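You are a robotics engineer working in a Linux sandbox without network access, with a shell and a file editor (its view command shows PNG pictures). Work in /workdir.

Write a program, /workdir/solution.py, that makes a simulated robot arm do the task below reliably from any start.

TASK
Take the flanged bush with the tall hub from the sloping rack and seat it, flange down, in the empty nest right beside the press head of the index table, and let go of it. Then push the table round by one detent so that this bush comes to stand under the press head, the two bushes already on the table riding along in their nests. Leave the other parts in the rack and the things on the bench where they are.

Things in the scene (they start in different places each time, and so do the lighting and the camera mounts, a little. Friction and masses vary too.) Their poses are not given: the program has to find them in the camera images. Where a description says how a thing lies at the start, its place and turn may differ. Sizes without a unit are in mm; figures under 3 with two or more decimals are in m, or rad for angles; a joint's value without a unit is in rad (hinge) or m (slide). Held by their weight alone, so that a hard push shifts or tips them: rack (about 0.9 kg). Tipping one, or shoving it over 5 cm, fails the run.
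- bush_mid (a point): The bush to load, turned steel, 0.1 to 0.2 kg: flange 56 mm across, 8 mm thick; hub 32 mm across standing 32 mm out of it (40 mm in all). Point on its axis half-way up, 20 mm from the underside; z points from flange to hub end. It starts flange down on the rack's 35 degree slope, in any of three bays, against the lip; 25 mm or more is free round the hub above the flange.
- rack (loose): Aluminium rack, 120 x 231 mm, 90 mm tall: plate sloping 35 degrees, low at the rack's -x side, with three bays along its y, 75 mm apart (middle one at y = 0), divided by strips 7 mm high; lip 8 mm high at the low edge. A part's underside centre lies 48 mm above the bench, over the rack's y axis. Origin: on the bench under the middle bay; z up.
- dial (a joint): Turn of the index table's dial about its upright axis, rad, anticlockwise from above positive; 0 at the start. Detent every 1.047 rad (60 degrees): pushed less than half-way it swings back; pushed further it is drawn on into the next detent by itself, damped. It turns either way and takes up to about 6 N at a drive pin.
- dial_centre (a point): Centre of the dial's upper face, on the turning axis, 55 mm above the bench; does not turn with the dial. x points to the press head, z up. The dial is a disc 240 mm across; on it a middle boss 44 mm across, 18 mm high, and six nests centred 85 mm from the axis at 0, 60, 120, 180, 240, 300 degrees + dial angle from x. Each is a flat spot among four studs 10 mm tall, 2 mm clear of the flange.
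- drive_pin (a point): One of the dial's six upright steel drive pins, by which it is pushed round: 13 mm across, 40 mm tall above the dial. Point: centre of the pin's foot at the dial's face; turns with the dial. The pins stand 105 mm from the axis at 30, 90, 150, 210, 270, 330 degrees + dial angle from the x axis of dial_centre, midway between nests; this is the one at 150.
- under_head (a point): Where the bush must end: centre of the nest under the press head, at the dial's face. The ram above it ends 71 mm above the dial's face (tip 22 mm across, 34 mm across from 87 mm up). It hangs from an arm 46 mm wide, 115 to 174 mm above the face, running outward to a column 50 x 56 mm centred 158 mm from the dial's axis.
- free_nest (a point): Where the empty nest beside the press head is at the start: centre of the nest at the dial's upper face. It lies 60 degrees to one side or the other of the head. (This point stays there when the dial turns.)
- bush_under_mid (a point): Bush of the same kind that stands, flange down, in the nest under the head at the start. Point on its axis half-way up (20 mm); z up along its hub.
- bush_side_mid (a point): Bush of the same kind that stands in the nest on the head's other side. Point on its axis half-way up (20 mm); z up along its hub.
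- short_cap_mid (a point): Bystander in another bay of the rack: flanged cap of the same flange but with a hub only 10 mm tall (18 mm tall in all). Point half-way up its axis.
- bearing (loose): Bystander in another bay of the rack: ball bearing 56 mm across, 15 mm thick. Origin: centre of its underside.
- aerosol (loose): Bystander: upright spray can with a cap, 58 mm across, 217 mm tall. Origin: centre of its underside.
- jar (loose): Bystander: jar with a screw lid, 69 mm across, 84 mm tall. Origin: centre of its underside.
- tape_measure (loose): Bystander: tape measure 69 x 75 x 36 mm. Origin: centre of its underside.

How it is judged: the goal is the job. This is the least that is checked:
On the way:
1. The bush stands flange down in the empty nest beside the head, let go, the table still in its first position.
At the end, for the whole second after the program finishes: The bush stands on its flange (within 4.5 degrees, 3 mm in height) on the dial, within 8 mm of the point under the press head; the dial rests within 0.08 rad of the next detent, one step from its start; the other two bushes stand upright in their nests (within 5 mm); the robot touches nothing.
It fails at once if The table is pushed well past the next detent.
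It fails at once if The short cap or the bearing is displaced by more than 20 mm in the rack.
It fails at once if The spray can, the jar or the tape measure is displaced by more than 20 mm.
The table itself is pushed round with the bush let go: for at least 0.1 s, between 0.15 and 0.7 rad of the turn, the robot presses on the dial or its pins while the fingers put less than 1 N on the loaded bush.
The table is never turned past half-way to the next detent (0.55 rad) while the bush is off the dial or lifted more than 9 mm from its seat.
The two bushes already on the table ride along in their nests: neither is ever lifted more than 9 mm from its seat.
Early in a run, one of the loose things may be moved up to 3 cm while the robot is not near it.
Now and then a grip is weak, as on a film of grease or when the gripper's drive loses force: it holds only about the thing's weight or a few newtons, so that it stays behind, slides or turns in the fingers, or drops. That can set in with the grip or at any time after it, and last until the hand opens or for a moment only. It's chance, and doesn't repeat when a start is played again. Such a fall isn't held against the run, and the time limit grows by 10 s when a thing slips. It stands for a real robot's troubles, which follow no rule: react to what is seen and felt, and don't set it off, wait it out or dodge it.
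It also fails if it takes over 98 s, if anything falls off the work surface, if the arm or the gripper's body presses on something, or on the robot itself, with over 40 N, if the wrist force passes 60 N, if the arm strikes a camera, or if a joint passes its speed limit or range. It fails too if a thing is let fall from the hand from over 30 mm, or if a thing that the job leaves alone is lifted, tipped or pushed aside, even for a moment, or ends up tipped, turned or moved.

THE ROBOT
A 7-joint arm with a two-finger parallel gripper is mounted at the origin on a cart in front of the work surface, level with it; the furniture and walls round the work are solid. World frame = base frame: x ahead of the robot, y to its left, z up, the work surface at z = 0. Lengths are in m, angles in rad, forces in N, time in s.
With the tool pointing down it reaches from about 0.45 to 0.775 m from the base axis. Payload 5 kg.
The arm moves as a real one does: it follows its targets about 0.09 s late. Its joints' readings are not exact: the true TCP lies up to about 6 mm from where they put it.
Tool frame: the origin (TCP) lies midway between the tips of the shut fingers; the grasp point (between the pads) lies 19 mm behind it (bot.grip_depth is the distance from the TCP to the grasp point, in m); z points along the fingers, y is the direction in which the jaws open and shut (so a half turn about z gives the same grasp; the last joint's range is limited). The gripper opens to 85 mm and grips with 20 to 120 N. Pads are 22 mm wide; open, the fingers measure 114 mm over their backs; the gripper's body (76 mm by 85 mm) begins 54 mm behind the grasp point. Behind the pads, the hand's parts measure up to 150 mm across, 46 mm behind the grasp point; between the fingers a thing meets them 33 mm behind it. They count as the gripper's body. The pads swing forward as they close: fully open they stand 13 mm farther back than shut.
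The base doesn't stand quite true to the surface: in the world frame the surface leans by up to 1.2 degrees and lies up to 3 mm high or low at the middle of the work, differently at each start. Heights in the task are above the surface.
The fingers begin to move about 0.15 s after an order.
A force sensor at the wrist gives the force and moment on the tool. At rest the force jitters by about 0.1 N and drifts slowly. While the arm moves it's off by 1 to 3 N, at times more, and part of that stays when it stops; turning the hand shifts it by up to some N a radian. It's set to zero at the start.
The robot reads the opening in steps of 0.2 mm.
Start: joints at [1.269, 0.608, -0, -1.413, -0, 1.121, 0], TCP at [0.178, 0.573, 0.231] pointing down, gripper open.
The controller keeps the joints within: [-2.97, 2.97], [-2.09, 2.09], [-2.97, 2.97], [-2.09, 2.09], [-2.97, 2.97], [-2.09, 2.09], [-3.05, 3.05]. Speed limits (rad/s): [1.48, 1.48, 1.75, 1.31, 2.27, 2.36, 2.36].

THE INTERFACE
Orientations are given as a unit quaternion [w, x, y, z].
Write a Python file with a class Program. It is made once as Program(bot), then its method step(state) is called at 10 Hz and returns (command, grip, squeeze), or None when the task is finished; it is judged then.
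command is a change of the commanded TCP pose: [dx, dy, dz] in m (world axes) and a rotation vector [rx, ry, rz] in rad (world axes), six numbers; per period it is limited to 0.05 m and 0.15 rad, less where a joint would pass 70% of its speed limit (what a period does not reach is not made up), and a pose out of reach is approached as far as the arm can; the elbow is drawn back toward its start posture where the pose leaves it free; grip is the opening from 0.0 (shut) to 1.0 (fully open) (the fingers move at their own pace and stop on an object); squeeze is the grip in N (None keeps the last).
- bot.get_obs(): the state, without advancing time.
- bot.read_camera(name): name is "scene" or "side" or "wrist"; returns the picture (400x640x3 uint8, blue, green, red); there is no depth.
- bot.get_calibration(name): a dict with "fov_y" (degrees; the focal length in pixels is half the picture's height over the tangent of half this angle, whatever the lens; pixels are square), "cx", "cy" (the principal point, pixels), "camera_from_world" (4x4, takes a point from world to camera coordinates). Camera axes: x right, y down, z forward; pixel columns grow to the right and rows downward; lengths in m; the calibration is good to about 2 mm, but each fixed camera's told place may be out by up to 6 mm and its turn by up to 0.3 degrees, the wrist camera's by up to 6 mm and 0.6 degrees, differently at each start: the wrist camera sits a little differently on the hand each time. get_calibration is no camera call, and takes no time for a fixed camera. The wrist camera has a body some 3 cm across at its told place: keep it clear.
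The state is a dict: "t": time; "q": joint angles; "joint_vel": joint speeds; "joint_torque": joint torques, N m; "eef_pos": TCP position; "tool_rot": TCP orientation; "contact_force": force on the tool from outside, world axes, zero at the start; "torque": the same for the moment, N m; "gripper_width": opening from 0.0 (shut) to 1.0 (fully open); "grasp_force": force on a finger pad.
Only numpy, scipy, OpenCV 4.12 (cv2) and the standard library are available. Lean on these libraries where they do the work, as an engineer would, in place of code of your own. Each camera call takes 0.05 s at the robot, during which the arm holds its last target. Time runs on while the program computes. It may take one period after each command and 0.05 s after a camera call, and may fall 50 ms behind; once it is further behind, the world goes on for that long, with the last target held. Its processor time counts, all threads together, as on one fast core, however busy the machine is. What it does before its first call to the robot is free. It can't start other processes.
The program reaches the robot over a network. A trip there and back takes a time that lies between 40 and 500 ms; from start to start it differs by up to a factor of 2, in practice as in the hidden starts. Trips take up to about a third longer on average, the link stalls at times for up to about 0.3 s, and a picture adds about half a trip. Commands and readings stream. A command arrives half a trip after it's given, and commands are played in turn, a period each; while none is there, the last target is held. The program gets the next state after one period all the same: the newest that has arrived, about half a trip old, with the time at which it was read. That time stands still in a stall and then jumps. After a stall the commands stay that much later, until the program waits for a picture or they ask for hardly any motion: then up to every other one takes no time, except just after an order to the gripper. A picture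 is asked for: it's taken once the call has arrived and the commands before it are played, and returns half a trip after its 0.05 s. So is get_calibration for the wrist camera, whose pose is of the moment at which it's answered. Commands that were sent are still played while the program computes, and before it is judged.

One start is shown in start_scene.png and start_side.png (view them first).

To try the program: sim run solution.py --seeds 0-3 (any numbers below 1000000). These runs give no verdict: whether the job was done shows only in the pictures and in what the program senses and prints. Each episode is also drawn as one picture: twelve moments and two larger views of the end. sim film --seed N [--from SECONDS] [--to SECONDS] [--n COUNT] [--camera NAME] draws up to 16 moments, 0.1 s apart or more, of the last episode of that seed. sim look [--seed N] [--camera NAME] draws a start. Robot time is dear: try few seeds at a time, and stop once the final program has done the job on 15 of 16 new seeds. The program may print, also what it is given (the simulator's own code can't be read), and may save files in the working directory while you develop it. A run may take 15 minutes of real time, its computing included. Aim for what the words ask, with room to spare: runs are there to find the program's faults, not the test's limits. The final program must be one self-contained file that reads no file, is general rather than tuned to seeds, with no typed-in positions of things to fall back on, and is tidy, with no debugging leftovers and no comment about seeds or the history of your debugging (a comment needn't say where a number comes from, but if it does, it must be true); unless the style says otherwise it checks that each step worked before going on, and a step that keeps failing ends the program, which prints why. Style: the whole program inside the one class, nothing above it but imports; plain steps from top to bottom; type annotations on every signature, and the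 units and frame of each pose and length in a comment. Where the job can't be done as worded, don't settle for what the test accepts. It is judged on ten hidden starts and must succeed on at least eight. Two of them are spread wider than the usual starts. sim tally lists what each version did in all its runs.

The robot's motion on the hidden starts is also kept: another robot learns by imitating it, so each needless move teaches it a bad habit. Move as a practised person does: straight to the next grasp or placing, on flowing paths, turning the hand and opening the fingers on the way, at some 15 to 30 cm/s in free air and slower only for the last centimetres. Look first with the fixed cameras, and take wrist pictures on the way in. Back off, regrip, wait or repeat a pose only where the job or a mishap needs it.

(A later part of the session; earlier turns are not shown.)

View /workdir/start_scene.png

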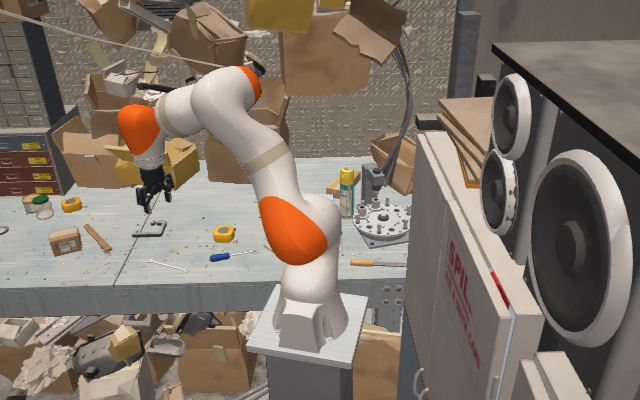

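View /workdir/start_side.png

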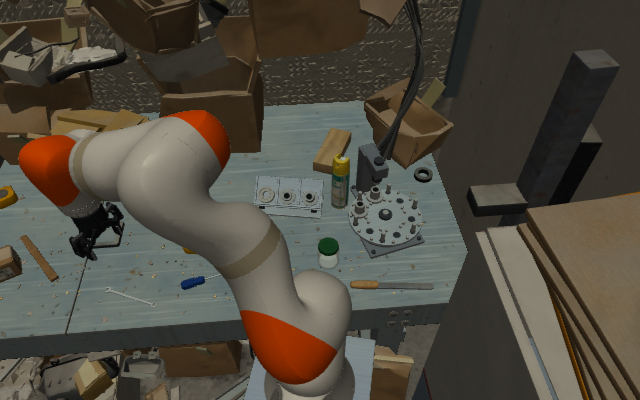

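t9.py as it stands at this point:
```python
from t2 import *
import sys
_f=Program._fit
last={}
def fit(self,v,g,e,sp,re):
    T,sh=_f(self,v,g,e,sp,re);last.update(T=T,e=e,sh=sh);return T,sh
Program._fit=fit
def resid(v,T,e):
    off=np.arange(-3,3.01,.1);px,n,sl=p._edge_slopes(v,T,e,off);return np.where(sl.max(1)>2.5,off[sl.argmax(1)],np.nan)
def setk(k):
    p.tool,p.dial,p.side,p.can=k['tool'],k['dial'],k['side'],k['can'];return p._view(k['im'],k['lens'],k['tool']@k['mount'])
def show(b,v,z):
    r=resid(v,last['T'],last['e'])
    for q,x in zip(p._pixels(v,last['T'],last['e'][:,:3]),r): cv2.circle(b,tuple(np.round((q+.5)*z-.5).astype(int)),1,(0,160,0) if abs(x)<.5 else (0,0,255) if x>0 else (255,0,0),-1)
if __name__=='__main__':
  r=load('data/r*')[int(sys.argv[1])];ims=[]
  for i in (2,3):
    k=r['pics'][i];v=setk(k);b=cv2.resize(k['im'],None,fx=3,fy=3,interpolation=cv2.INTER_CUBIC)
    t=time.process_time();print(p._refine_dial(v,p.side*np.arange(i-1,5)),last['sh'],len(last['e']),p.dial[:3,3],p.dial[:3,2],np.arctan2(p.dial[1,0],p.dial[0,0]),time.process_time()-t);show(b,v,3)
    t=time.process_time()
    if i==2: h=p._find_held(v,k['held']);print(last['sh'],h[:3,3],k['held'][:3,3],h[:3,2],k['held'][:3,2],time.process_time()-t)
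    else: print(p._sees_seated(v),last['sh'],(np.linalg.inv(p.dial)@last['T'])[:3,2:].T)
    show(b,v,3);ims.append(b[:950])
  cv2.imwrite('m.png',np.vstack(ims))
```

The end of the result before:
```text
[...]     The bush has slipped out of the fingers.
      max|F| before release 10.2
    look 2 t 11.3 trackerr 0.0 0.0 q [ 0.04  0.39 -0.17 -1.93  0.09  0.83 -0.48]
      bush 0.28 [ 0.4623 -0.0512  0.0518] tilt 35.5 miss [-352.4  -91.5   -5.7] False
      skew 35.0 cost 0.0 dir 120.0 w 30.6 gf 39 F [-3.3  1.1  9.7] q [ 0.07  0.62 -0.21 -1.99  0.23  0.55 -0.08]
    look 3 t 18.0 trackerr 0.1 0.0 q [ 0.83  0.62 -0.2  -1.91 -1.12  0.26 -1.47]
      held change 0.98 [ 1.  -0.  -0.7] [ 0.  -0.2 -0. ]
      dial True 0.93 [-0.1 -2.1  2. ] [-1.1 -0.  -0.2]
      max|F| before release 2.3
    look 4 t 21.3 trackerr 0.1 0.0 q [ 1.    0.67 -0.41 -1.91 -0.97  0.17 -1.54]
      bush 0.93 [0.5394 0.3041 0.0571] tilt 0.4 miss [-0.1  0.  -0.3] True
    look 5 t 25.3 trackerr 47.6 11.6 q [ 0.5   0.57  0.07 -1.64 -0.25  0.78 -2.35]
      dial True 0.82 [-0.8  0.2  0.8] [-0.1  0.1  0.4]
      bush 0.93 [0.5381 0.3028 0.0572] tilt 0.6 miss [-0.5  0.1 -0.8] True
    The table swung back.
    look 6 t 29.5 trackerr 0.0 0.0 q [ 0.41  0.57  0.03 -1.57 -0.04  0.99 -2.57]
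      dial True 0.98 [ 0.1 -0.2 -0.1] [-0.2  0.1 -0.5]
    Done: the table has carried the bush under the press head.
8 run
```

```bash
cd /workdir; cat > lg.py <<'E'
from t9 import *
r=pickle.load(open(sys.argv[1],'rb'));k=r['pics'][-1];Di=np.linalg.inv(k['dial'])
for st,T,o in r['log']:
  if float(sys.argv[2])<st['t']<float(sys.argv[3]):
    l=p._apply(Di,st['eef_pos'])[0];c=(Di@T)[:3,3]
    print(f"{st['t']:.2f} r{np.hypot(*l[:2])*1e3:.0f} a{np.degrees(np.arctan2(l[1],l[0])):.0f} z{l[2]*1e3:.0f} cmd r{np.hypot(*c[:2])*1e3:.0f} a{np.degrees(np.arctan2(c[1],c[0])):.0f} z{c[2]*1e3:.0f}",(Di[:3,:3]@st['contact_force']).round(0),round(st['gripper_width']*85,1),round(st['grasp_force']),st['q'].round(2),(np.abs(st['joint_vel'])/[1.48,1.48,1.75,1.31,2.27,2.36,2.36]).max().round(2))
E
python3 lg.py data/r1799218907.00950.pkl 15 18; echo;python3 lg.py data/r1799218932.04767.pkl 19 21.5;echo; python3 lg.py data/r1799218938.09218.pkl 7 25.5; sim film --seed 7 --from 15.7 --to 17.2 --n 12 --camera wrist
```

```text
15.03 r58 a-81 z78 cmd r88 a-162 z85 [ 2. -1. -0.] 20.2 0 [ 0.42  0.59 -0.01 -1.76  0.35  0.61  2.14] 0.4
15.12 r52 a-101 z82 cmd r98 a-166 z79 [ 1. -1.  0.] 6.3 0 [ 0.48  0.57 -0.04 -1.77  0.3   0.64  2.2 ] 0.49
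15.22 r55 a-128 z86 cmd r103 a-168 z69 [-1. -1.  1.] 0.0 0 [ 0.55  0.55 -0.07 -1.78  0.24  0.68  2.27] 0.47
15.26 r58 a-136 z86 cmd r105 a-168 z52 [-1. -1.  0.] 0.0 0 [ 0.57  0.55 -0.07 -1.79  0.22  0.69  2.29] 0.46
15.43 r84 a-160 z85 cmd r105 a-168 z38 [-1.  1.  1.] 0.0 0 [ 0.67  0.53 -0.1  -1.8   0.14  0.75  2.39] 0.28
15.53 r95 a-165 z80 cmd r105 a-167 z28 [-2.  1.  1.] 0.0 0 [ 0.7   0.54 -0.1  -1.8   0.12  0.77  2.42] 0.13
15.64 r101 a-167 z71 cmd r105 a-165 z22 [-0. -1.  2.] 0.0 0 [ 0.72  0.56 -0.1  -1.81  0.11  0.76  2.44] 0.14
15.74 r104 a-168 z56 cmd r105 a-161 z20 [-0. -0. -1.] 0.0 0 [ 0.72  0.58 -0.09 -1.82  0.1   0.74  2.44] 0.19
15.82 r105 a-168 z44 cmd r105 a-157 z20 [ 0. -1. -1.] 0.0 0 [ 0.72  0.6  -0.09 -1.82  0.1   0.71  2.44] 0.17
15.89 r105 a-167 z36 cmd r105 a-153 z20 [-0. -1. -1.] 0.0 0 [ 0.72  0.62 -0.08 -1.82  0.1   0.69  2.44] 0.13
16.01 r105 a-166 z26 cmd r105 a-149 z20 [ 0. -1. -0.] 0.0 0 [ 0.71  0.64 -0.08 -1.83  0.1   0.67  2.44] 0.08
16.13 r105 a-163 z21 cmd r105 a-144 z20 [ 0. -1. -1.] 0.0 0 [ 0.69  0.64 -0.07 -1.83  0.1   0.66  2.42] 0.1
16.23 r105 a-159 z20 cmd r105 a-140 z20 [ 0. -1. -0.] 0.0 0 [ 0.68  0.64 -0.07 -1.84  0.1   0.65  2.41] 0.12
16.33 r104 a-155 z20 cmd r105 a-136 z20 [ 4.  7. -2.] 0.0 5 [ 0.66  0.64 -0.07 -1.84  0.1   0.65  2.4 ] 0.12
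16.43 r104 a-151 z20 cmd r105 a-132 z20 [ 9. 13. -6.] 0.0 8 [ 0.64  0.64 -0.06 -1.84  0.1   0.65  2.39] 0.12
16.53 r103 a-146 z20 cmd r105 a-127 z20 [ 12.  20. -10.] 0.0 12 [ 0.62  0.64 -0.06 -1.84  0.09  0.65  2.37] 0.12
16.63 r102 a-142 z20 cmd r105 a-123 z20 [ 16.  27. -12.] 0.0 15 [ 0.61  0.64 -0.06 -1.84  0.09  0.65  2.36] 0.12
16.73 r102 a-138 z21 cmd r105 a-120 z23 [ 22.  33. -16.] 0.0 18 [ 0.59  0.64 -0.06 -1.83  0.09  0.65  2.34] 0.11
16.83 r101 a-134 z21 cmd r105 a-119 z30 [ 25.  41. -18.] 0.0 20 [ 0.57  0.65 -0.05 -1.83  0.09  0.65  2.33] 0.11
16.93 r100 a-130 z21 cmd r104 a-118 z41 [ 23.  46. -16.] 0.0 21 [ 0.56  0.65 -0.05 -1.82  0.09  0.65  2.32] 0.11
17.03 r104 a-125 z20 cmd r101 a-118 z56 [ 1. -2. -0.] 0.0 0 [ 0.54  0.66 -0.05 -1.81  0.08  0.67  2.31] 0.1
17.14 r105 a-121 z22 cmd r94 a-118 z77 [ 1. -2. -1.] 0.0 0 [ 0.53  0.66 -0.05 -1.8   0.08  0.68  2.3 ] 0.07
17.22 r105 a-120 z26 cmd r84 a-118 z100 [ 1. -1. -1.] 0.0 0 [ 0.52  0.65 -0.05 -1.79  0.08  0.69  2.29] 0.07
17.32 r105 a-119 z35 cmd r75 a-118 z119 [ 0. -1. -0.] 0.0 0 [ 0.52  0.64 -0.05 -1.79  0.08  0.71  2.29] 0.11
17.43 r103 a-118 z48 cmd r69 a-118 z131 [-0. -1. -1.] 0.0 0 [ 0.52  0.62 -0.05 -1.78  0.07  0.74  2.3 ] 0.15
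17.52 r97 a-118 z66 cmd r65 a-118 z140 [-0. -2.  0.] 0.0 0 [ 0.52  0.6  -0.05 -1.76  0.07  0.78  2.31] 0.22
17.63 r88 a-118 z90 cmd r65 a-118 z140 [-0. -1.  1.] 0.0 0 [ 0.53  0.57 -0.05 -1.72  0.06  0.84  2.32] 0.27
17.73 r79 a-118 z111 cmd r65 a-118 z140 [ 1. -0.  1.] 0.0 0 [ 0.54  0.55 -0.05 -1.69  0.06  0.9   2.34] 0.26

19.06 r102 a-168 z69 cmd r105 a-162 z20 [-1.  0.  2.] 0.0 0 [ 0.78  0.6  -0.15 -1.74  0.13  0.81  2.58] 0.15
19.15 r104 a-168 z56 cmd r105 a-157 z20 [-2. -0. -0.] 0.0 0 [ 0.78  0.63 -0.14 -1.75  0.13  0.79  2.59] 0.18
19.25 r105 a-168 z42 cmd r105 a-153 z20 [-1. -1. -2.] 0.0 0 [ 0.77  0.65 -0.14 -1.75  0.13  0.76  2.59] 0.13
19.35 r105 a-167 z32 cmd r105 a-149 z20 [-1.  1. -0.] 0.0 0 [ 0.77  0.67 -0.13 -1.76  0.13  0.74  2.59] 0.09
19.43 r105 a-166 z26 cmd r105 a-144 z20 [-1.  1. -1.] 0.0 0 [ 0.76  0.68 -0.12 -1.76  0.13  0.73  2.59] 0.07
19.49 r105 a-165 z23 cmd r105 a-140 z20 [-1.  0. -1.] 0.0 0 [ 0.75  0.68 -0.12 -1.77  0.13  0.72  2.58] 0.09
19.62 r105 a-160 z20 cmd r105 a-136 z20 [-2. -0. -1.] 0.0 0 [ 0.73  0.68 -0.11 -1.78  0.12  0.71  2.57] 0.11
19.73 r104 a-155 z20 cmd r105 a-131 z20 [ 3.  7. -2.] 0.0 4 [ 0.71  0.67 -0.11 -1.79  0.12  0.7   2.56] 0.12
19.80 r104 a-153 z20 cmd r105 a-127 z20 [ 6. 12. -5.] 0.0 7 [ 0.7   0.67 -0.11 -1.79  0.11  0.7   2.55] 0.12
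19.95 r103 a-146 z20 cmd r105 a-123 z20 [ 13.  22. -11.] 0.0 12 [ 0.68  0.67 -0.1  -1.8   0.11  0.69  2.53] 0.12
20.05 r102 a-142 z21 cmd r105 a-120 z23 [ 18.  29. -15.] 0.0 15 [ 0.66  0.67 -0.1  -1.8   0.1   0.69  2.52] 0.12
20.16 r101 a-137 z21 cmd r105 a-119 z31 [ 18.  35. -14.] 0.0 16 [ 0.64  0.67 -0.09 -1.8   0.1   0.69  2.5 ] 0.12
20.25 r104 a-133 z20 cmd r104 a-118 z41 [-2. -1. -1.] -0.0 0 [ 0.62  0.67 -0.09 -1.79  0.1   0.7   2.49] 0.12
20.33 r105 a-129 z20 cmd r101 a-118 z55 [-2.  2. -1.] -0.0 1 [ 0.61  0.67 -0.09 -1.79  0.09  0.7   2.48] 0.12
20.43 r105 a-125 z20 cmd r94 a-118 z76 [-0.  0. -0.] -0.0 0 [ 0.59  0.68 -0.09 -1.78  0.09  0.7   2.47] 0.11
20.51 r105 a-122 z21 cmd r84 a-118 z99 [ 0. -1. -1.] 0.0 0 [ 0.58  0.68 -0.08 -1.78  0.09  0.71  2.46] 0.09
20.61 r105 a-120 z25 cmd r75 a-118 z119 [ 0.  0. -1.] 0.0 0 [ 0.57  0.67 -0.08 -1.77  0.08  0.72  2.46] 0.07
20.71 r105 a-119 z33 cmd r69 a-118 z131 [-1. -0. -1.] 0.0 0 [ 0.57  0.66 -0.08 -1.77  0.08  0.74  2.46] 0.1
20.86 r102 a-118 z51 cmd r65 a-118 z140 [-1.  0. -1.] 0.0 0 [ 0.56  0.63 -0.08 -1.75  0.07  0.78  2.47] 0.13
20.86 r102 a-118 z51 cmd r65 a-118 z140 [-1.  0. -1.] 0.0 0 [ 0.56  0.63 -0.08 -1.75  0.07  0.78  2.47] 0.13
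21.02 r91 a-118 z82 cmd r65 a-118 z140 [-0. -1. -1.] 0.0 0 [ 0.57  0.6  -0.08 -1.71  0.06  0.86  2.48] 0.29

7.03 r357 a-179 z119 cmd r320 a-180 z52 [0. 0. 0.] 85.1 0 [ 0.13  0.39 -0.4  -1.95  0.2   0.83 -0.32] 0.0
7.16 r355 a-179 z117 cmd r317 a-180 z35 [-1.  1.  1.] 85.1 0 [ 0.13  0.39 -0.4  -1.96  0.2   0.83 -0.31] 0.07
7.26 r350 a-179 z111 cmd r317 a-180 z23 [-1.  1.  2.] 75.1 0 [ 0.13  0.41 -0.39 -1.96  0.21  0.81 -0.28] 0.16
7.34 r343 a-179 z102 cmd r316 a-180 z14 [-1. -1.  1.] 63.7 0 [ 0.14  0.42 -0.38 -1.96  0.21  0.79 -0.24] 0.21
7.45 r336 a-179 z90 cmd r316 a-180 z7 [-2. -1.  3.] 57.9 0 [ 0.14  0.45 -0.37 -1.97  0.23  0.76 -0.21] 0.21
7.55 r327 a-179 z72 cmd r316 a-180 z3 [ 1. -1.  1.] 57.9 0 [ 0.16  0.48 -0.36 -1.98  0.25  0.72 -0.17] 0.27
7.63 r322 a-179 z56 cmd r316 a-180 z3 [0. 0. 0.] 57.9 0 [ 0.16  0.52 -0.35 -1.98  0.27  0.68 -0.15] 0.26
7.67 r320 a-180 z48 cmd r316 a-180 z3 [ 1.  0. -1.] 57.9 0 [ 0.16  0.53 -0.34 -1.98  0.28  0.66 -0.15] 0.24
7.84 r317 a-180 z25 cmd r316 a-180 z3 [ 0.  0. -1.] 57.9 0 [ 0.13  0.58 -0.31 -1.99  0.29  0.61 -0.14] 0.15
7.96 r316 a-180 z14 cmd r316 a-180 z3 [ 0.  1. -0.] 57.9 0 [ 0.12  0.6  -0.29 -1.99  0.3   0.58 -0.15] 0.11
8.04 r316 a-180 z8 cmd r316 a-180 z3 [ 0.  1. -1.] 57.9 0 [ 0.12  0.61 -0.29 -1.99  0.31  0.57 -0.15] 0.08
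8.16 r316 a-180 z4 cmd r316 a-180 z3 [ 0.  1. -1.] 57.9 0 [ 0.11  0.62 -0.28 -1.99  0.3   0.56 -0.15] 0.02
8.26 r316 a-180 z3 cmd r316 a-180 z3 [ 0.  0. -0.] 54.5 0 [ 0.11  0.62 -0.27 -1.99  0.3   0.56 -0.15] 0.0
8.35 r316 a-180 z3 cmd r316 a-180 z3 [0. 0. 0.] 41.2 0 [ 0.11  0.62 -0.27 -1.99  0.3   0.56 -0.15] 0.0
8.46 r316 a-180 z3 cmd r316 a-180 z3 [-1.  3. 10.] 30.6 39 [ 0.11  0.62 -0.27 -1.99  0.3   0.56 -0.15] 0.0
8.56 r316 a-180 z3 cmd r316 a-180 z9 [-1.  3.  9.] 30.6 39 [ 0.11  0.62 -0.27 -1.99  0.3   0.56 -0.15] 0.0
8.60 r316 a-180 z3 cmd r315 a-180 z20 [-1.  3.  9.] 30.6 39 [ 0.11  0.62 -0.27 -1.99  0.3   0.56 -0.15] 0.0
8.70 r316 a-180 z3 cmd r312 a-180 z38 [ 0.  0. -0.] 31.2 19 [ 0.11  0.62 -0.27 -1.99  0.3   0.56 -0.15] 0.0
8.83 r316 a-180 z3 cmd r305 a-180 z57 [0. 0. 0.] 31.2 15 [ 0.11  0.62 -0.27 -1.99  0.3   0.56 -0.15] 0.0
8.96 r316 a-180 z3 cmd r296 a180 z70 [ 0.  0. -0.] 31.2 14 [ 0.11  0.62 -0.27 -1.99  0.3   0.56 -0.15] 0.0
9.03 r316 a-180 z4 cmd r285 a179 z81 [ 0.  0. -2.] 31.2 14 [ 0.11  0.62 -0.27 -1.99  0.3   0.56 -0.15] 0.03
9.12 r316 a-180 z7 cmd r273 a179 z89 [-0.  0. -3.] 31.2 13 [ 0.11  0.62 -0.28 -1.99  0.3   0.56 -0.14] 0.09
9.22 r316 a-180 z16 cmd r261 a178 z94 [-1.  0. -2.] 31.2 7 [ 0.11  0.59 -0.28 -1.99  0.28  0.58 -0.13] 0.19
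9.34 r312 a-180 z37 cmd r261 a178 z94 [-0.  0. -0.] 16.9 0 [ 0.12  0.55 -0.28 -1.99  0.25  0.62 -0.13] 0.29
9.44 r305 a-180 z55 cmd r261 a178 z94 [-0.  0.  1.] 1.2 0 [ 0.12  0.5  -0.26 -1.99  0.22  0.64 -0.15] 0.26
9.56 r295 a180 z71 cmd r261 a178 z94 [ 0. -1.  1.] 0.0 0 [ 0.13  0.46 -0.24 -1.99  0.18  0.66 -0.21] 0.22
9.66 r284 a179 z81 cmd r261 a178 z96 [ 1. -0.  1.] 0.0 0 [ 0.13  0.44 -0.21 -2.    0.16  0.66 -0.26] 0.27
9.73 r275 a179 z87 cmd r261 a178 z102 [-0. -0.  1.] 0.0 0 [ 0.13  0.42 -0.19 -2.    0.14  0.65 -0.31] 0.27
9.84 r264 a178 z93 cmd r261 a178 z104 [3. 2. 1.] 0.0 0 [ 0.13  0.4  -0.16 -2.01  0.11  0.64 -0.37] 0.13
9.96 r261 a178 z94 cmd r265 a179 z105 [0. 1. 0.] 3.5 0 [ 0.13  0.4  -0.16 -2.01  0.11  0.64 -0.39] 0.01
10.06 r261 a178 z94 cmd r273 a179 z108 [-0.  0.  0.] 18.2 0 [ 0.13  0.4  -0.16 -2.01  0.11  0.64 -0.39] 0.0
10.15 r261 a178 z94 cmd r287 a180 z112 [ 0.  1. -1.] 31.8 0 [ 0.13  0.4  -0.16 -2.01  0.11  0.64 -0.39] 0.02
10.26 r261 a178 z97 cmd r301 a-180 z116 [ 0.  1. -1.] 47.9 0 [ 0.13  0.39 -0.16 -2.    0.11  0.65 -0.39] 0.06
10.32 r261 a178 z100 cmd r309 a-180 z118 [ 0. -0.  0.] 57.1 0 [ 0.14  0.39 -0.16 -2.    0.11  0.66 -0.38] 0.06
10.38 r261 a178 z102 cmd r312 a-179 z119 [-0.  1.  0.] 57.9 0 [ 0.14  0.38 -0.16 -2.    0.1   0.66 -0.38] 0.04
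10.54 r265 a179 z105 cmd r312 a-179 z119 [ 1.  1. -0.] 57.9 0 [ 0.13  0.38 -0.16 -2.    0.1   0.68 -0.39] 0.08
10.64 r273 a179 z108 cmd r312 a-179 z118 [ 1.  1. -0.] 57.9 0 [ 0.11  0.38 -0.16 -1.99  0.1   0.71 -0.4 ] 0.15
11.65 r312 a-179 z119 cmd r312 a-179 z113 [ 0.  0. -0.] 57.9 0 [ 0.04  0.39 -0.17 -1.93  0.09  0.83 -0.48] 0.0
11.76 r312 a-179 z119 cmd r312 a-180 z106 [ 0.  0. -0.] 57.9 0 [ 0.04  0.39 -0.17 -1.93  0.09  0.83 -0.48] 0.0
11.84 r312 a-179 z119 cmd r312 a-180 z95 [-0.  1. -0.] 57.9 0 [ 0.04  0.39 -0.17 -1.93  0.09  0.83 -0.48] 0.0
11.94 r312 a-179 z119 cmd r313 a-180 z81 [0. 0. 0.] 57.9 0 [ 0.04  0.39 -0.17 -1.93  0.09  0.83 -0.48] 0.0
12.04 r312 a-179 z119 cmd r313 a-180 z66 [-0.  0. -0.] 57.9 0 [ 0.04  0.39 -0.17 -1.93  0.09  0.83 -0.47] 0.06
12.12 r312 a-179 z117 cmd r313 a-180 z48 [0. 0. 1.] 57.9 0 [ 0.04  0.39 -0.18 -1.94  0.09  0.82 -0.46] 0.13
12.24 r312 a-179 z111 cmd r313 a-180 z33 [-0.  1.  0.] 57.9 0 [ 0.05  0.4  -0.19 -1.94  0.1   0.81 -0.4 ] 0.24
12.34 r312 a-180 z103 cmd r313 a180 z22 [0. 0. 0.] 57.9 0 [ 0.06  0.41 -0.2  -1.95  0.11  0.79 -0.34] 0.32
12.46 r312 a-180 z89 cmd r313 a180 z13 [0. 1. 0.] 57.9 0 [ 0.08  0.44 -0.22 -1.96  0.14  0.75 -0.24] 0.35
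12.55 r313 a-180 z76 cmd r313 a180 z7 [1. 1. 0.] 57.9 0 [ 0.09  0.46 -0.23 -1.97  0.16  0.72 -0.17] 0.29
12.65 r313 a-180 z60 cmd r313 a180 z3 [0. 0. 1.] 57.9 0 [ 0.09  0.5  -0.24 -1.98  0.18  0.68 -0.12] 0.24
12.76 r313 a-180 z42 cmd r313 a180 z3 [0. 1. 0.] 57.9 0 [ 0.09  0.53 -0.24 -1.98  0.2   0.64 -0.09] 0.22
12.85 r313 a-180 z30 cmd r313 a180 z3 [-1.  1.  0.] 57.9 0 [ 0.09  0.56 -0.23 -1.99  0.22  0.61 -0.08] 0.18
12.88 r313 a180 z27 cmd r313 a180 z3 [1. 1. 0.] 57.9 0 [ 0.08  0.57 -0.23 -1.99  0.22  0.6  -0.08] 0.17
13.06 r313 a180 z11 cmd r313 a180 z3 [ 0.  0. -0.] 57.9 0 [ 0.07  0.6  -0.22 -1.99  0.23  0.56 -0.08] 0.1
13.15 r313 a180 z6 cmd r313 a180 z3 [ 0.  0. -0.] 57.9 0 [ 0.07  0.61 -0.21 -1.99  0.23  0.55 -0.08] 0.06
13.24 r313 a180 z3 cmd r313 a180 z3 [-0.  0. -0.] 57.9 0 [ 0.07  0.62 -0.21 -1.99  0.23  0.55 -0.08] 0.01
13.33 r313 a180 z3 cmd r313 a180 z3 [ 0.  1. -0.] 53.3 0 [ 0.07  0.62 -0.21 -1.99  0.23  0.55 -0.08] 0.0
13.43 r313 a180 z3 cmd r313 a180 z3 [0. 0. 0.] 38.6 0 [ 0.07  0.62 -0.21 -1.99  0.23  0.55 -0.08] 0.0
13.53 r313 a180 z3 cmd r313 a180 z3 [-1.  3. 10.] 30.6 39 [ 0.07  0.62 -0.21 -1.99  0.23  0.55 -0.08] 0.0
13.61 r313 a180 z3 cmd r313 a180 z8 [-0.  3. 10.] 30.6 39 [ 0.07  0.62 -0.21 -1.99  0.23  0.55 -0.08] 0.0
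13.72 r313 a180 z3 cmd r312 a180 z20 [-1.  3. 10.] 30.6 39 [ 0.07  0.62 -0.21 -1.99  0.23  0.55 -0.08] 0.0
13.86 r313 a180 z3 cmd r309 a180 z38 [-1.  3. 10.] 30.6 39 [ 0.07  0.62 -0.21 -1.99  0.23  0.55 -0.08] 0.0
13.94 r313 a180 z3 cmd r302 a180 z57 [-1.  3. 10.] 30.6 39 [ 0.07  0.62 -0.21 -1.99  0.23  0.55 -0.08] 0.0
14.06 r313 a180 z3 cmd r293 a179 z70 [-1.  3. 10.] 30.6 39 [ 0.07  0.62 -0.21 -1.99  0.23  0.55 -0.08] 0.0
14.14 r313 a180 z4 cmd r281 a179 z81 [ 0.  1. -3.] 30.4 40 [ 0.07  0.62 -0.21 -1.99  0.23  0.55 -0.08] 0.04
14.26 r313 a180 z10 cmd r270 a179 z89 [-0.  0. -3.] 30.4 40 [ 0.07  0.6  -0.21 -1.99  0.22  0.56 -0.08] 0.14
14.36 r311 a180 z22 cmd r258 a178 z94 [-1.  0. -3.] 30.4 40 [ 0.07  0.57 -0.21 -1.99  0.21  0.59 -0.07] 0.24
14.45 r308 a180 z38 cmd r247 a177 z98 [-0.  0. -3.] 30.4 40 [ 0.08  0.54 -0.21 -1.99  0.19  0.61 -0.08] 0.28
14.56 r301 a180 z57 cmd r236 a177 z101 [ 1. -1. -1.] 30.4 40 [ 0.09  0.49 -0.2  -1.99  0.16  0.64 -0.12] 0.25
14.62 r295 a180 z66 cmd r224 a176 z103 [ 0.  0. -1.] 30.4 40 [ 0.09  0.47 -0.19 -1.99  0.15  0.65 -0.14] 0.22
14.70 r287 a179 z75 cmd r213 a175 z104 [ 0.  1. -2.] 30.4 40 [ 0.09  0.45 -0.17 -1.99  0.13  0.66 -0.18] 0.25
14.78 r279 a179 z83 cmd r201 a174 z105 [-1.  1. -1.] 30.4 40 [ 0.09  0.43 -0.15 -2.    0.11  0.65 -0.23] 0.27
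14.93 r261 a178 z93 cmd r190 a173 z106 [-0.  1. -1.] 30.4 40 [ 0.09  0.4  -0.1  -2.01  0.07  0.64 -0.33] 0.28
15.04 r248 a178 z97 cmd r179 a172 z106 [-1.  0. -2.] 30.4 40 [ 0.09  0.39 -0.07 -2.01  0.05  0.63 -0.4 ] 0.28
15.16 r235 a177 z101 cmd r168 a171 z106 [ 0.  2. -2.] 30.4 40 [ 0.09  0.38 -0.04 -2.02  0.02  0.61 -0.48] 0.27
15.23 r226 a176 z102 cmd r157 a169 z106 [ 0.  1. -2.] 30.4 40 [ 0.1   0.37 -0.02 -2.02  0.    0.59 -0.53] 0.27
15.36 r212 a175 z104 cmd r146 a168 z106 [ 0.  0. -2.] 30.4 40 [ 0.11  0.37  0.01 -2.02 -0.03  0.57 -0.61] 0.26
15.45 r202 a174 z105 cmd r135 a166 z105 [-0.  1. -2.] 30.4 40 [ 0.11  0.37  0.03 -2.03 -0.06  0.55 -0.66] 0.25
15.54 r191 a173 z105 cmd r125 a163 z105 [-0.  0. -2.] 30.4 40 [ 0.12  0.37  0.05 -2.03 -0.09  0.53 -0.71] 0.24
15.63 r181 a172 z106 cmd r114 a161 z104 [-0.  0. -1.] 30.4 40 [ 0.13  0.37  0.07 -2.03 -0.12  0.51 -0.77] 0.23
15.75 r168 a171 z106 cmd r104 a157 z104 [-0.  0. -2.] 30.4 40 [ 0.15  0.37  0.09 -2.03 -0.16  0.49 -0.83] 0.22
15.86 r156 a169 z106 cmd r95 a153 z103 [-1.  1. -2.] 30.4 40 [ 0.17  0.38  0.1  -2.04 -0.2   0.47 -0.88] 0.2
15.94 r147 a168 z105 cmd r86 a149 z102 [-1. -0. -1.] 30.4 40 [ 0.18  0.38  0.11 -2.03 -0.24  0.45 -0.92] 0.2
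16.05 r136 a166 z105 cmd r78 a143 z102 [-1. -0. -2.] 30.4 40 [ 0.2   0.39  0.12 -2.03 -0.29  0.43 -0.97] 0.22
16.16 r124 a163 z105 cmd r70 a135 z100 [-0. -0. -2.] 30.4 40 [ 0.23  0.39  0.12 -2.03 -0.34  0.41 -1.01] 0.23
16.26 r114 a160 z104 cmd r64 a127 z99 [ 0.  1. -1.] 30.4 40 [ 0.25  0.4   0.12 -2.03 -0.4   0.4  -1.04] 0.24
16.35 r105 a157 z104 cmd r60 a117 z97 [ 0. -0. -1.] 30.4 40 [ 0.28  0.41  0.12 -2.03 -0.45  0.39 -1.08] 0.23
16.45 r95 a154 z103 cmd r58 a105 z96 [ 0.  0. -2.] 30.4 40 [ 0.31  0.42  0.11 -2.02 -0.5   0.37 -1.11] 0.26
16.55 r86 a149 z102 cmd r59 a94 z93 [ 0.  0. -1.] 30.4 40 [ 0.35  0.43  0.09 -2.02 -0.55  0.36 -1.15] 0.27
16.57 r84 a147 z102 cmd r61 a83 z91 [ 1.  1. -2.] 30.4 40 [ 0.36  0.43  0.09 -2.01 -0.56  0.36 -1.16] 0.27
16.76 r70 a135 z100 cmd r66 a73 z87 [-1.  0. -1.] 30.4 40 [ 0.44  0.45  0.05 -2.   -0.66  0.34 -1.22] 0.3
16.84 r65 a128 z99 cmd r72 a65 z83 [-1.  0. -1.] 30.4 40 [ 0.48  0.46  0.03 -2.   -0.7   0.33 -1.25] 0.31
16.96 r60 a116 z97 cmd r78 a60 z80 [ 0.  0. -1.] 30.4 40 [ 0.53  0.48  0.   -1.98 -0.77  0.32 -1.29] 0.28
17.05 r58 a106 z95 cmd r81 a57 z77 [-1. -1. -1.] 30.4 40 [ 0.57  0.5  -0.02 -1.98 -0.82  0.31 -1.31] 0.3
17.10 r58 a100 z94 cmd r83 a56 z75 [ 0.  0. -2.] 30.4 40 [ 0.59  0.51 -0.03 -1.97 -0.85  0.31 -1.33] 0.31
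17.20 r60 a88 z92 cmd r83 a56 z75 [ 0.  1. -1.] 30.4 40 [ 0.64  0.52 -0.06 -1.96 -0.91  0.3  -1.36] 0.32
17.35 r66 a73 z87 cmd r83 a56 z72 [ 1. -0. -2.] 30.4 40 [ 0.7   0.56 -0.1  -1.94 -1.    0.29 -1.39] 0.28
18.36 r83 a56 z75 cmd r82 a55 z62 [-0.  0. -2.] 30.4 40 [ 0.83  0.62 -0.2  -1.91 -1.12  0.26 -1.47] 0.0
18.46 r83 a56 z75 cmd r82 a55 z50 [-0.  1. -2.] 30.4 40 [ 0.83  0.62 -0.2  -1.91 -1.12  0.26 -1.47] 0.0
18.55 r83 a56 z75 cmd r82 a55 z42 [-0.  1. -2.] 30.4 40 [ 0.83  0.62 -0.2  -1.91 -1.12  0.26 -1.47] 0.0
18.63 r83 a56 z75 cmd r82 a55 z35 [-0.  0. -0.] 30.4 40 [ 0.83  0.62 -0.2  -1.91 -1.12  0.26 -1.46] 0.05
18.72 r83 a56 z74 cmd r82 a55 z30 [ 0.  0. -1.] 30.4 40 [ 0.85  0.63 -0.22 -1.91 -1.12  0.25 -1.45] 0.16
18.80 r82 a55 z69 cmd r82 a55 z26 [ 1. -0. -0.] 30.4 40 [ 0.88  0.64 -0.25 -1.91 -1.13  0.23 -1.42] 0.31
18.92 r82 a55 z57 cmd r82 a55 z23 [-0. -0. -0.] 30.4 40 [ 0.93  0.68 -0.33 -1.91 -1.18  0.19 -1.35] 0.38
19.02 r82 a55 z46 cmd r82 a55 z21 [-0. -0. -2.] 30.4 40 [ 0.99  0.72 -0.4  -1.91 -1.2   0.15 -1.29] 0.34
19.15 r82 a55 z37 cmd r82 a55 z19 [ 0.  1. -2.] 30.4 40 [ 1.03  0.76 -0.45 -1.91 -1.21  0.1  -1.25] 0.19
19.25 r82 a55 z32 cmd r82 a55 z19 [ 0.  0. -1.] 30.4 40 [ 1.06  0.78 -0.49 -1.91 -1.21  0.08 -1.23] 0.17
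19.36 r82 a55 z27 cmd r82 a55 z19 [ 0.  0. -1.] 30.4 40 [ 1.08  0.79 -0.51 -1.91 -1.21  0.06 -1.22] 0.14
19.44 r82 a55 z25 cmd r82 a55 z19 [-0.  0. -1.] 30.4 40 [ 1.1   0.81 -0.53 -1.91 -1.19  0.05 -1.23] 0.13
19.56 r82 a55 z22 cmd r82 a55 z19 [-0.  1. -2.] 30.4 40 [ 1.11  0.82 -0.55 -1.91 -1.16  0.03 -1.24] 0.07
19.62 r82 a55 z21 cmd r82 a55 z19 [ 0.  0. -1.] 30.4 40 [ 1.11  0.83 -0.56 -1.91 -1.16  0.03 -1.24] 0.06
19.75 r82 a55 z19 cmd r82 a55 z19 [-0. -0. -2.] 30.4 40 [ 1.12  0.83 -0.57 -1.91 -1.13  0.02 -1.27] 0.13
19.86 r82 a55 z19 cmd r82 a55 z19 [-0. -0.  0.] 42.4 0 [ 1.12  0.83 -0.57 -1.91 -1.11  0.02 -1.28] 0.05
19.90 r82 a55 z19 cmd r82 a55 z22 [-0.  0.  0.] 48.6 0 [ 1.12  0.83 -0.57 -1.91 -1.1   0.02 -1.29] 0.03
20.00 r82 a55 z19 cmd r82 a55 z31 [0. 0. 0.] 52.0 0 [ 1.12  0.83 -0.57 -1.91 -1.09  0.02 -1.3 ] 0.04
20.12 r82 a55 z19 cmd r82 a55 z44 [0. 0. 0.] 52.0 0 [ 1.12  0.83 -0.57 -1.91 -1.08  0.02 -1.31] 0.04
20.22 r82 a55 z19 cmd r81 a55 z58 [0. 0. 0.] 52.0 0 [ 1.12  0.83 -0.57 -1.91 -1.07  0.02 -1.32] 0.04
20.36 r82 a55 z19 cmd r81 a55 z66 [0. 0. 0.] 52.0 0 [ 1.12  0.83 -0.57 -1.91 -1.06  0.02 -1.33] 0.04
20.46 r82 a55 z20 cmd r81 a55 z69 [-0.  0.  0.] 52.0 0 [ 1.12  0.83 -0.57 -1.91 -1.05  0.02 -1.35] 0.13
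20.54 r82 a55 z23 cmd r81 a55 z69 [ 0.  0. -1.] 52.0 0 [ 1.11  0.82 -0.56 -1.91 -1.03  0.03 -1.37] 0.14
20.64 r82 a55 z31 cmd r75 a58 z72 [ 0. -1. -1.] 52.0 0 [ 1.09  0.79 -0.53 -1.91 -1.02  0.06 -1.4 ] 0.26
21.48 r81 a55 z69 cmd r66 a66 z75 [-0.  0.  0.] 52.0 0 [ 1.    0.67 -0.41 -1.91 -0.97  0.17 -1.54] 0.0
21.60 r81 a55 z69 cmd r55 a81 z80 [-0.  0. -0.] 52.0 0 [ 1.    0.67 -0.41 -1.91 -0.97  0.17 -1.54] 0.0
21.68 r81 a55 z69 cmd r50 a109 z84 [-0.  0. -0.] 52.0 0 [ 1.    0.67 -0.41 -1.91 -0.97  0.17 -1.54] 0.0
21.82 r81 a55 z69 cmd r57 a136 z87 [ 1.  1. -1.] 52.0 0 [ 0.99  0.67 -0.4  -1.91 -0.97  0.17 -1.55] 0.24
21.90 r77 a57 z70 cmd r73 a153 z87 [1. 1. 0.] 52.0 0 [ 0.94  0.65 -0.35 -1.91 -0.94  0.2  -1.6 ] 0.57
22.02 r70 a62 z72 cmd r88 a162 z84 [0. 0. 1.] 37.5 0 [ 0.83  0.62 -0.24 -1.91 -0.89  0.24 -1.69] 0.69
22.11 r63 a68 z73 cmd r98 a166 z77 [-0. -1.  1.] 23.9 0 [ 0.74  0.6  -0.15 -1.9  -0.84  0.28 -1.77] 0.52
22.22 r57 a76 z74 cmd r103 a168 z65 [1. 1. 1.] 7.8 0 [ 0.64  0.59 -0.06 -1.89 -0.79  0.33 -1.85] 0.67
22.31 r51 a87 z75 cmd r104 a168 z48 [-0.  1.  0.] 0.0 0 [ 0.55  0.58  0.02 -1.88 -0.73  0.37 -1.94] 0.7
22.38 r47 a98 z75 cmd r104 a167 z36 [0. 1. 0.] 0.0 0 [ 0.48  0.58  0.08 -1.87 -0.68  0.42 -2.01] 0.7
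22.48 r48 a120 z73 cmd r104 a167 z28 [ 1. -0.  0.] 0.0 0 [ 0.38  0.58  0.15 -1.85 -0.6   0.48 -2.12] 0.66
22.58 r55 a139 z69 cmd r104 a165 z21 [-1. -1.  1.] 0.0 0 [ 0.29  0.59  0.21 -1.82 -0.51  0.55 -2.22] 0.36
22.72 r62 a148 z58 cmd r104 a161 z19 [-1. -1.  1.] 0.0 0 [ 0.25  0.62  0.22 -1.8  -0.46  0.58 -2.28] 0.16
22.81 r65 a150 z45 cmd r104 a157 z19 [-0. -1.  0.] 0.0 0 [ 0.26  0.64  0.21 -1.8  -0.46  0.57 -2.29] 0.19
22.91 r66 a150 z30 cmd r104 a152 z19 [ 0. -0. -0.] 0.0 0 [ 0.27  0.67  0.19 -1.8  -0.46  0.54 -2.29] 0.15
23.01 r66 a149 z20 cmd r104 a148 z19 [ 0. -0.  0.] 0.0 0 [ 0.29  0.69  0.17 -1.8  -0.45  0.52 -2.29] 0.1
23.07 r66 a148 z15 cmd r104 a144 z19 [-0.  0.  0.] 0.0 0 [ 0.3   0.69  0.16 -1.8  -0.45  0.51 -2.28] 0.12
23.22 r68 a143 z8 cmd r104 a139 z19 [ -4. -12.  20.] -0.0 9 [ 0.33  0.7   0.13 -1.81 -0.44  0.49 -2.27] 0.14
23.30 r69 a138 z8 cmd r104 a135 z19 [  4. -14.  20.] -0.0 8 [ 0.35  0.7   0.12 -1.81 -0.44  0.48 -2.26] 0.16
23.39 r72 a133 z7 cmd r104 a130 z19 [-2. -5.  7.] -0.0 3 [ 0.37  0.7   0.11 -1.82 -0.43  0.48 -2.26] 0.16
23.49 r76 a127 z7 cmd r104 a126 z19 [-1. -0. -0.] -0.0 0 [ 0.39  0.7   0.11 -1.83 -0.43  0.48 -2.25] 0.15
23.62 r80 a121 z7 cmd r104 a122 z19 [ 0. -0. -0.] 0.0 0 [ 0.42  0.7   0.09 -1.83 -0.42  0.48 -2.23] 0.16
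23.71 r83 a116 z7 cmd r104 a119 z23 [-0. -0. -0.] 0.0 0 [ 0.44  0.7   0.09 -1.83 -0.41  0.48 -2.22] 0.15
23.81 r87 a112 z7 cmd r104 a118 z31 [-0.  0.  0.] 0.0 0 [ 0.46  0.7   0.08 -1.83 -0.4   0.48 -2.21] 0.15
23.92 r90 a107 z7 cmd r104 a118 z40 [0. 0. 1.] 0.0 0 [ 0.48  0.7   0.07 -1.82 -0.39  0.48 -2.21] 0.14
24.00 r93 a103 z7 cmd r100 a117 z55 [-0. -0. -0.] 0.0 0 [ 0.5   0.7   0.06 -1.82 -0.39  0.49 -2.2 ] 0.14
24.09 r96 a99 z7 cmd r94 a117 z75 [-3. -5.  0.] -0.0 2 [ 0.52  0.71  0.06 -1.81 -0.38  0.49 -2.19] 0.13
24.19 r100 a96 z8 cmd r84 a117 z98 [-3. -4. -3.] -0.0 2 [ 0.54  0.71  0.05 -1.8  -0.37  0.5  -2.19] 0.09
24.31 r102 a93 z14 cmd r75 a117 z118 [-5. -1. -4.] -0.0 2 [ 0.55  0.7   0.05 -1.79 -0.36  0.52 -2.19] 0.08
24.41 r103 a93 z20 cmd r69 a117 z130 [-4.  1. -5.] -0.0 2 [ 0.55  0.69  0.05 -1.79 -0.35  0.53 -2.2 ] 0.09
24.51 r102 a92 z29 cmd r64 a117 z139 [-2.  0. -2.] -0.0 1 [ 0.55  0.67  0.05 -1.78 -0.34  0.55 -2.21] 0.14
24.62 r98 a90 z46 cmd r64 a117 z139 [-0.  1. -0.] 0.0 0 [ 0.54  0.65  0.05 -1.77 -0.32  0.59 -2.23] 0.18
24.71 r92 a88 z64 cmd r66 a82 z126 [-1.  0.  0.] 0.0 0 [ 0.53  0.62  0.06 -1.75 -0.31  0.63 -2.26] 0.23
picture: /workdir/pics/part_0_7.png
```

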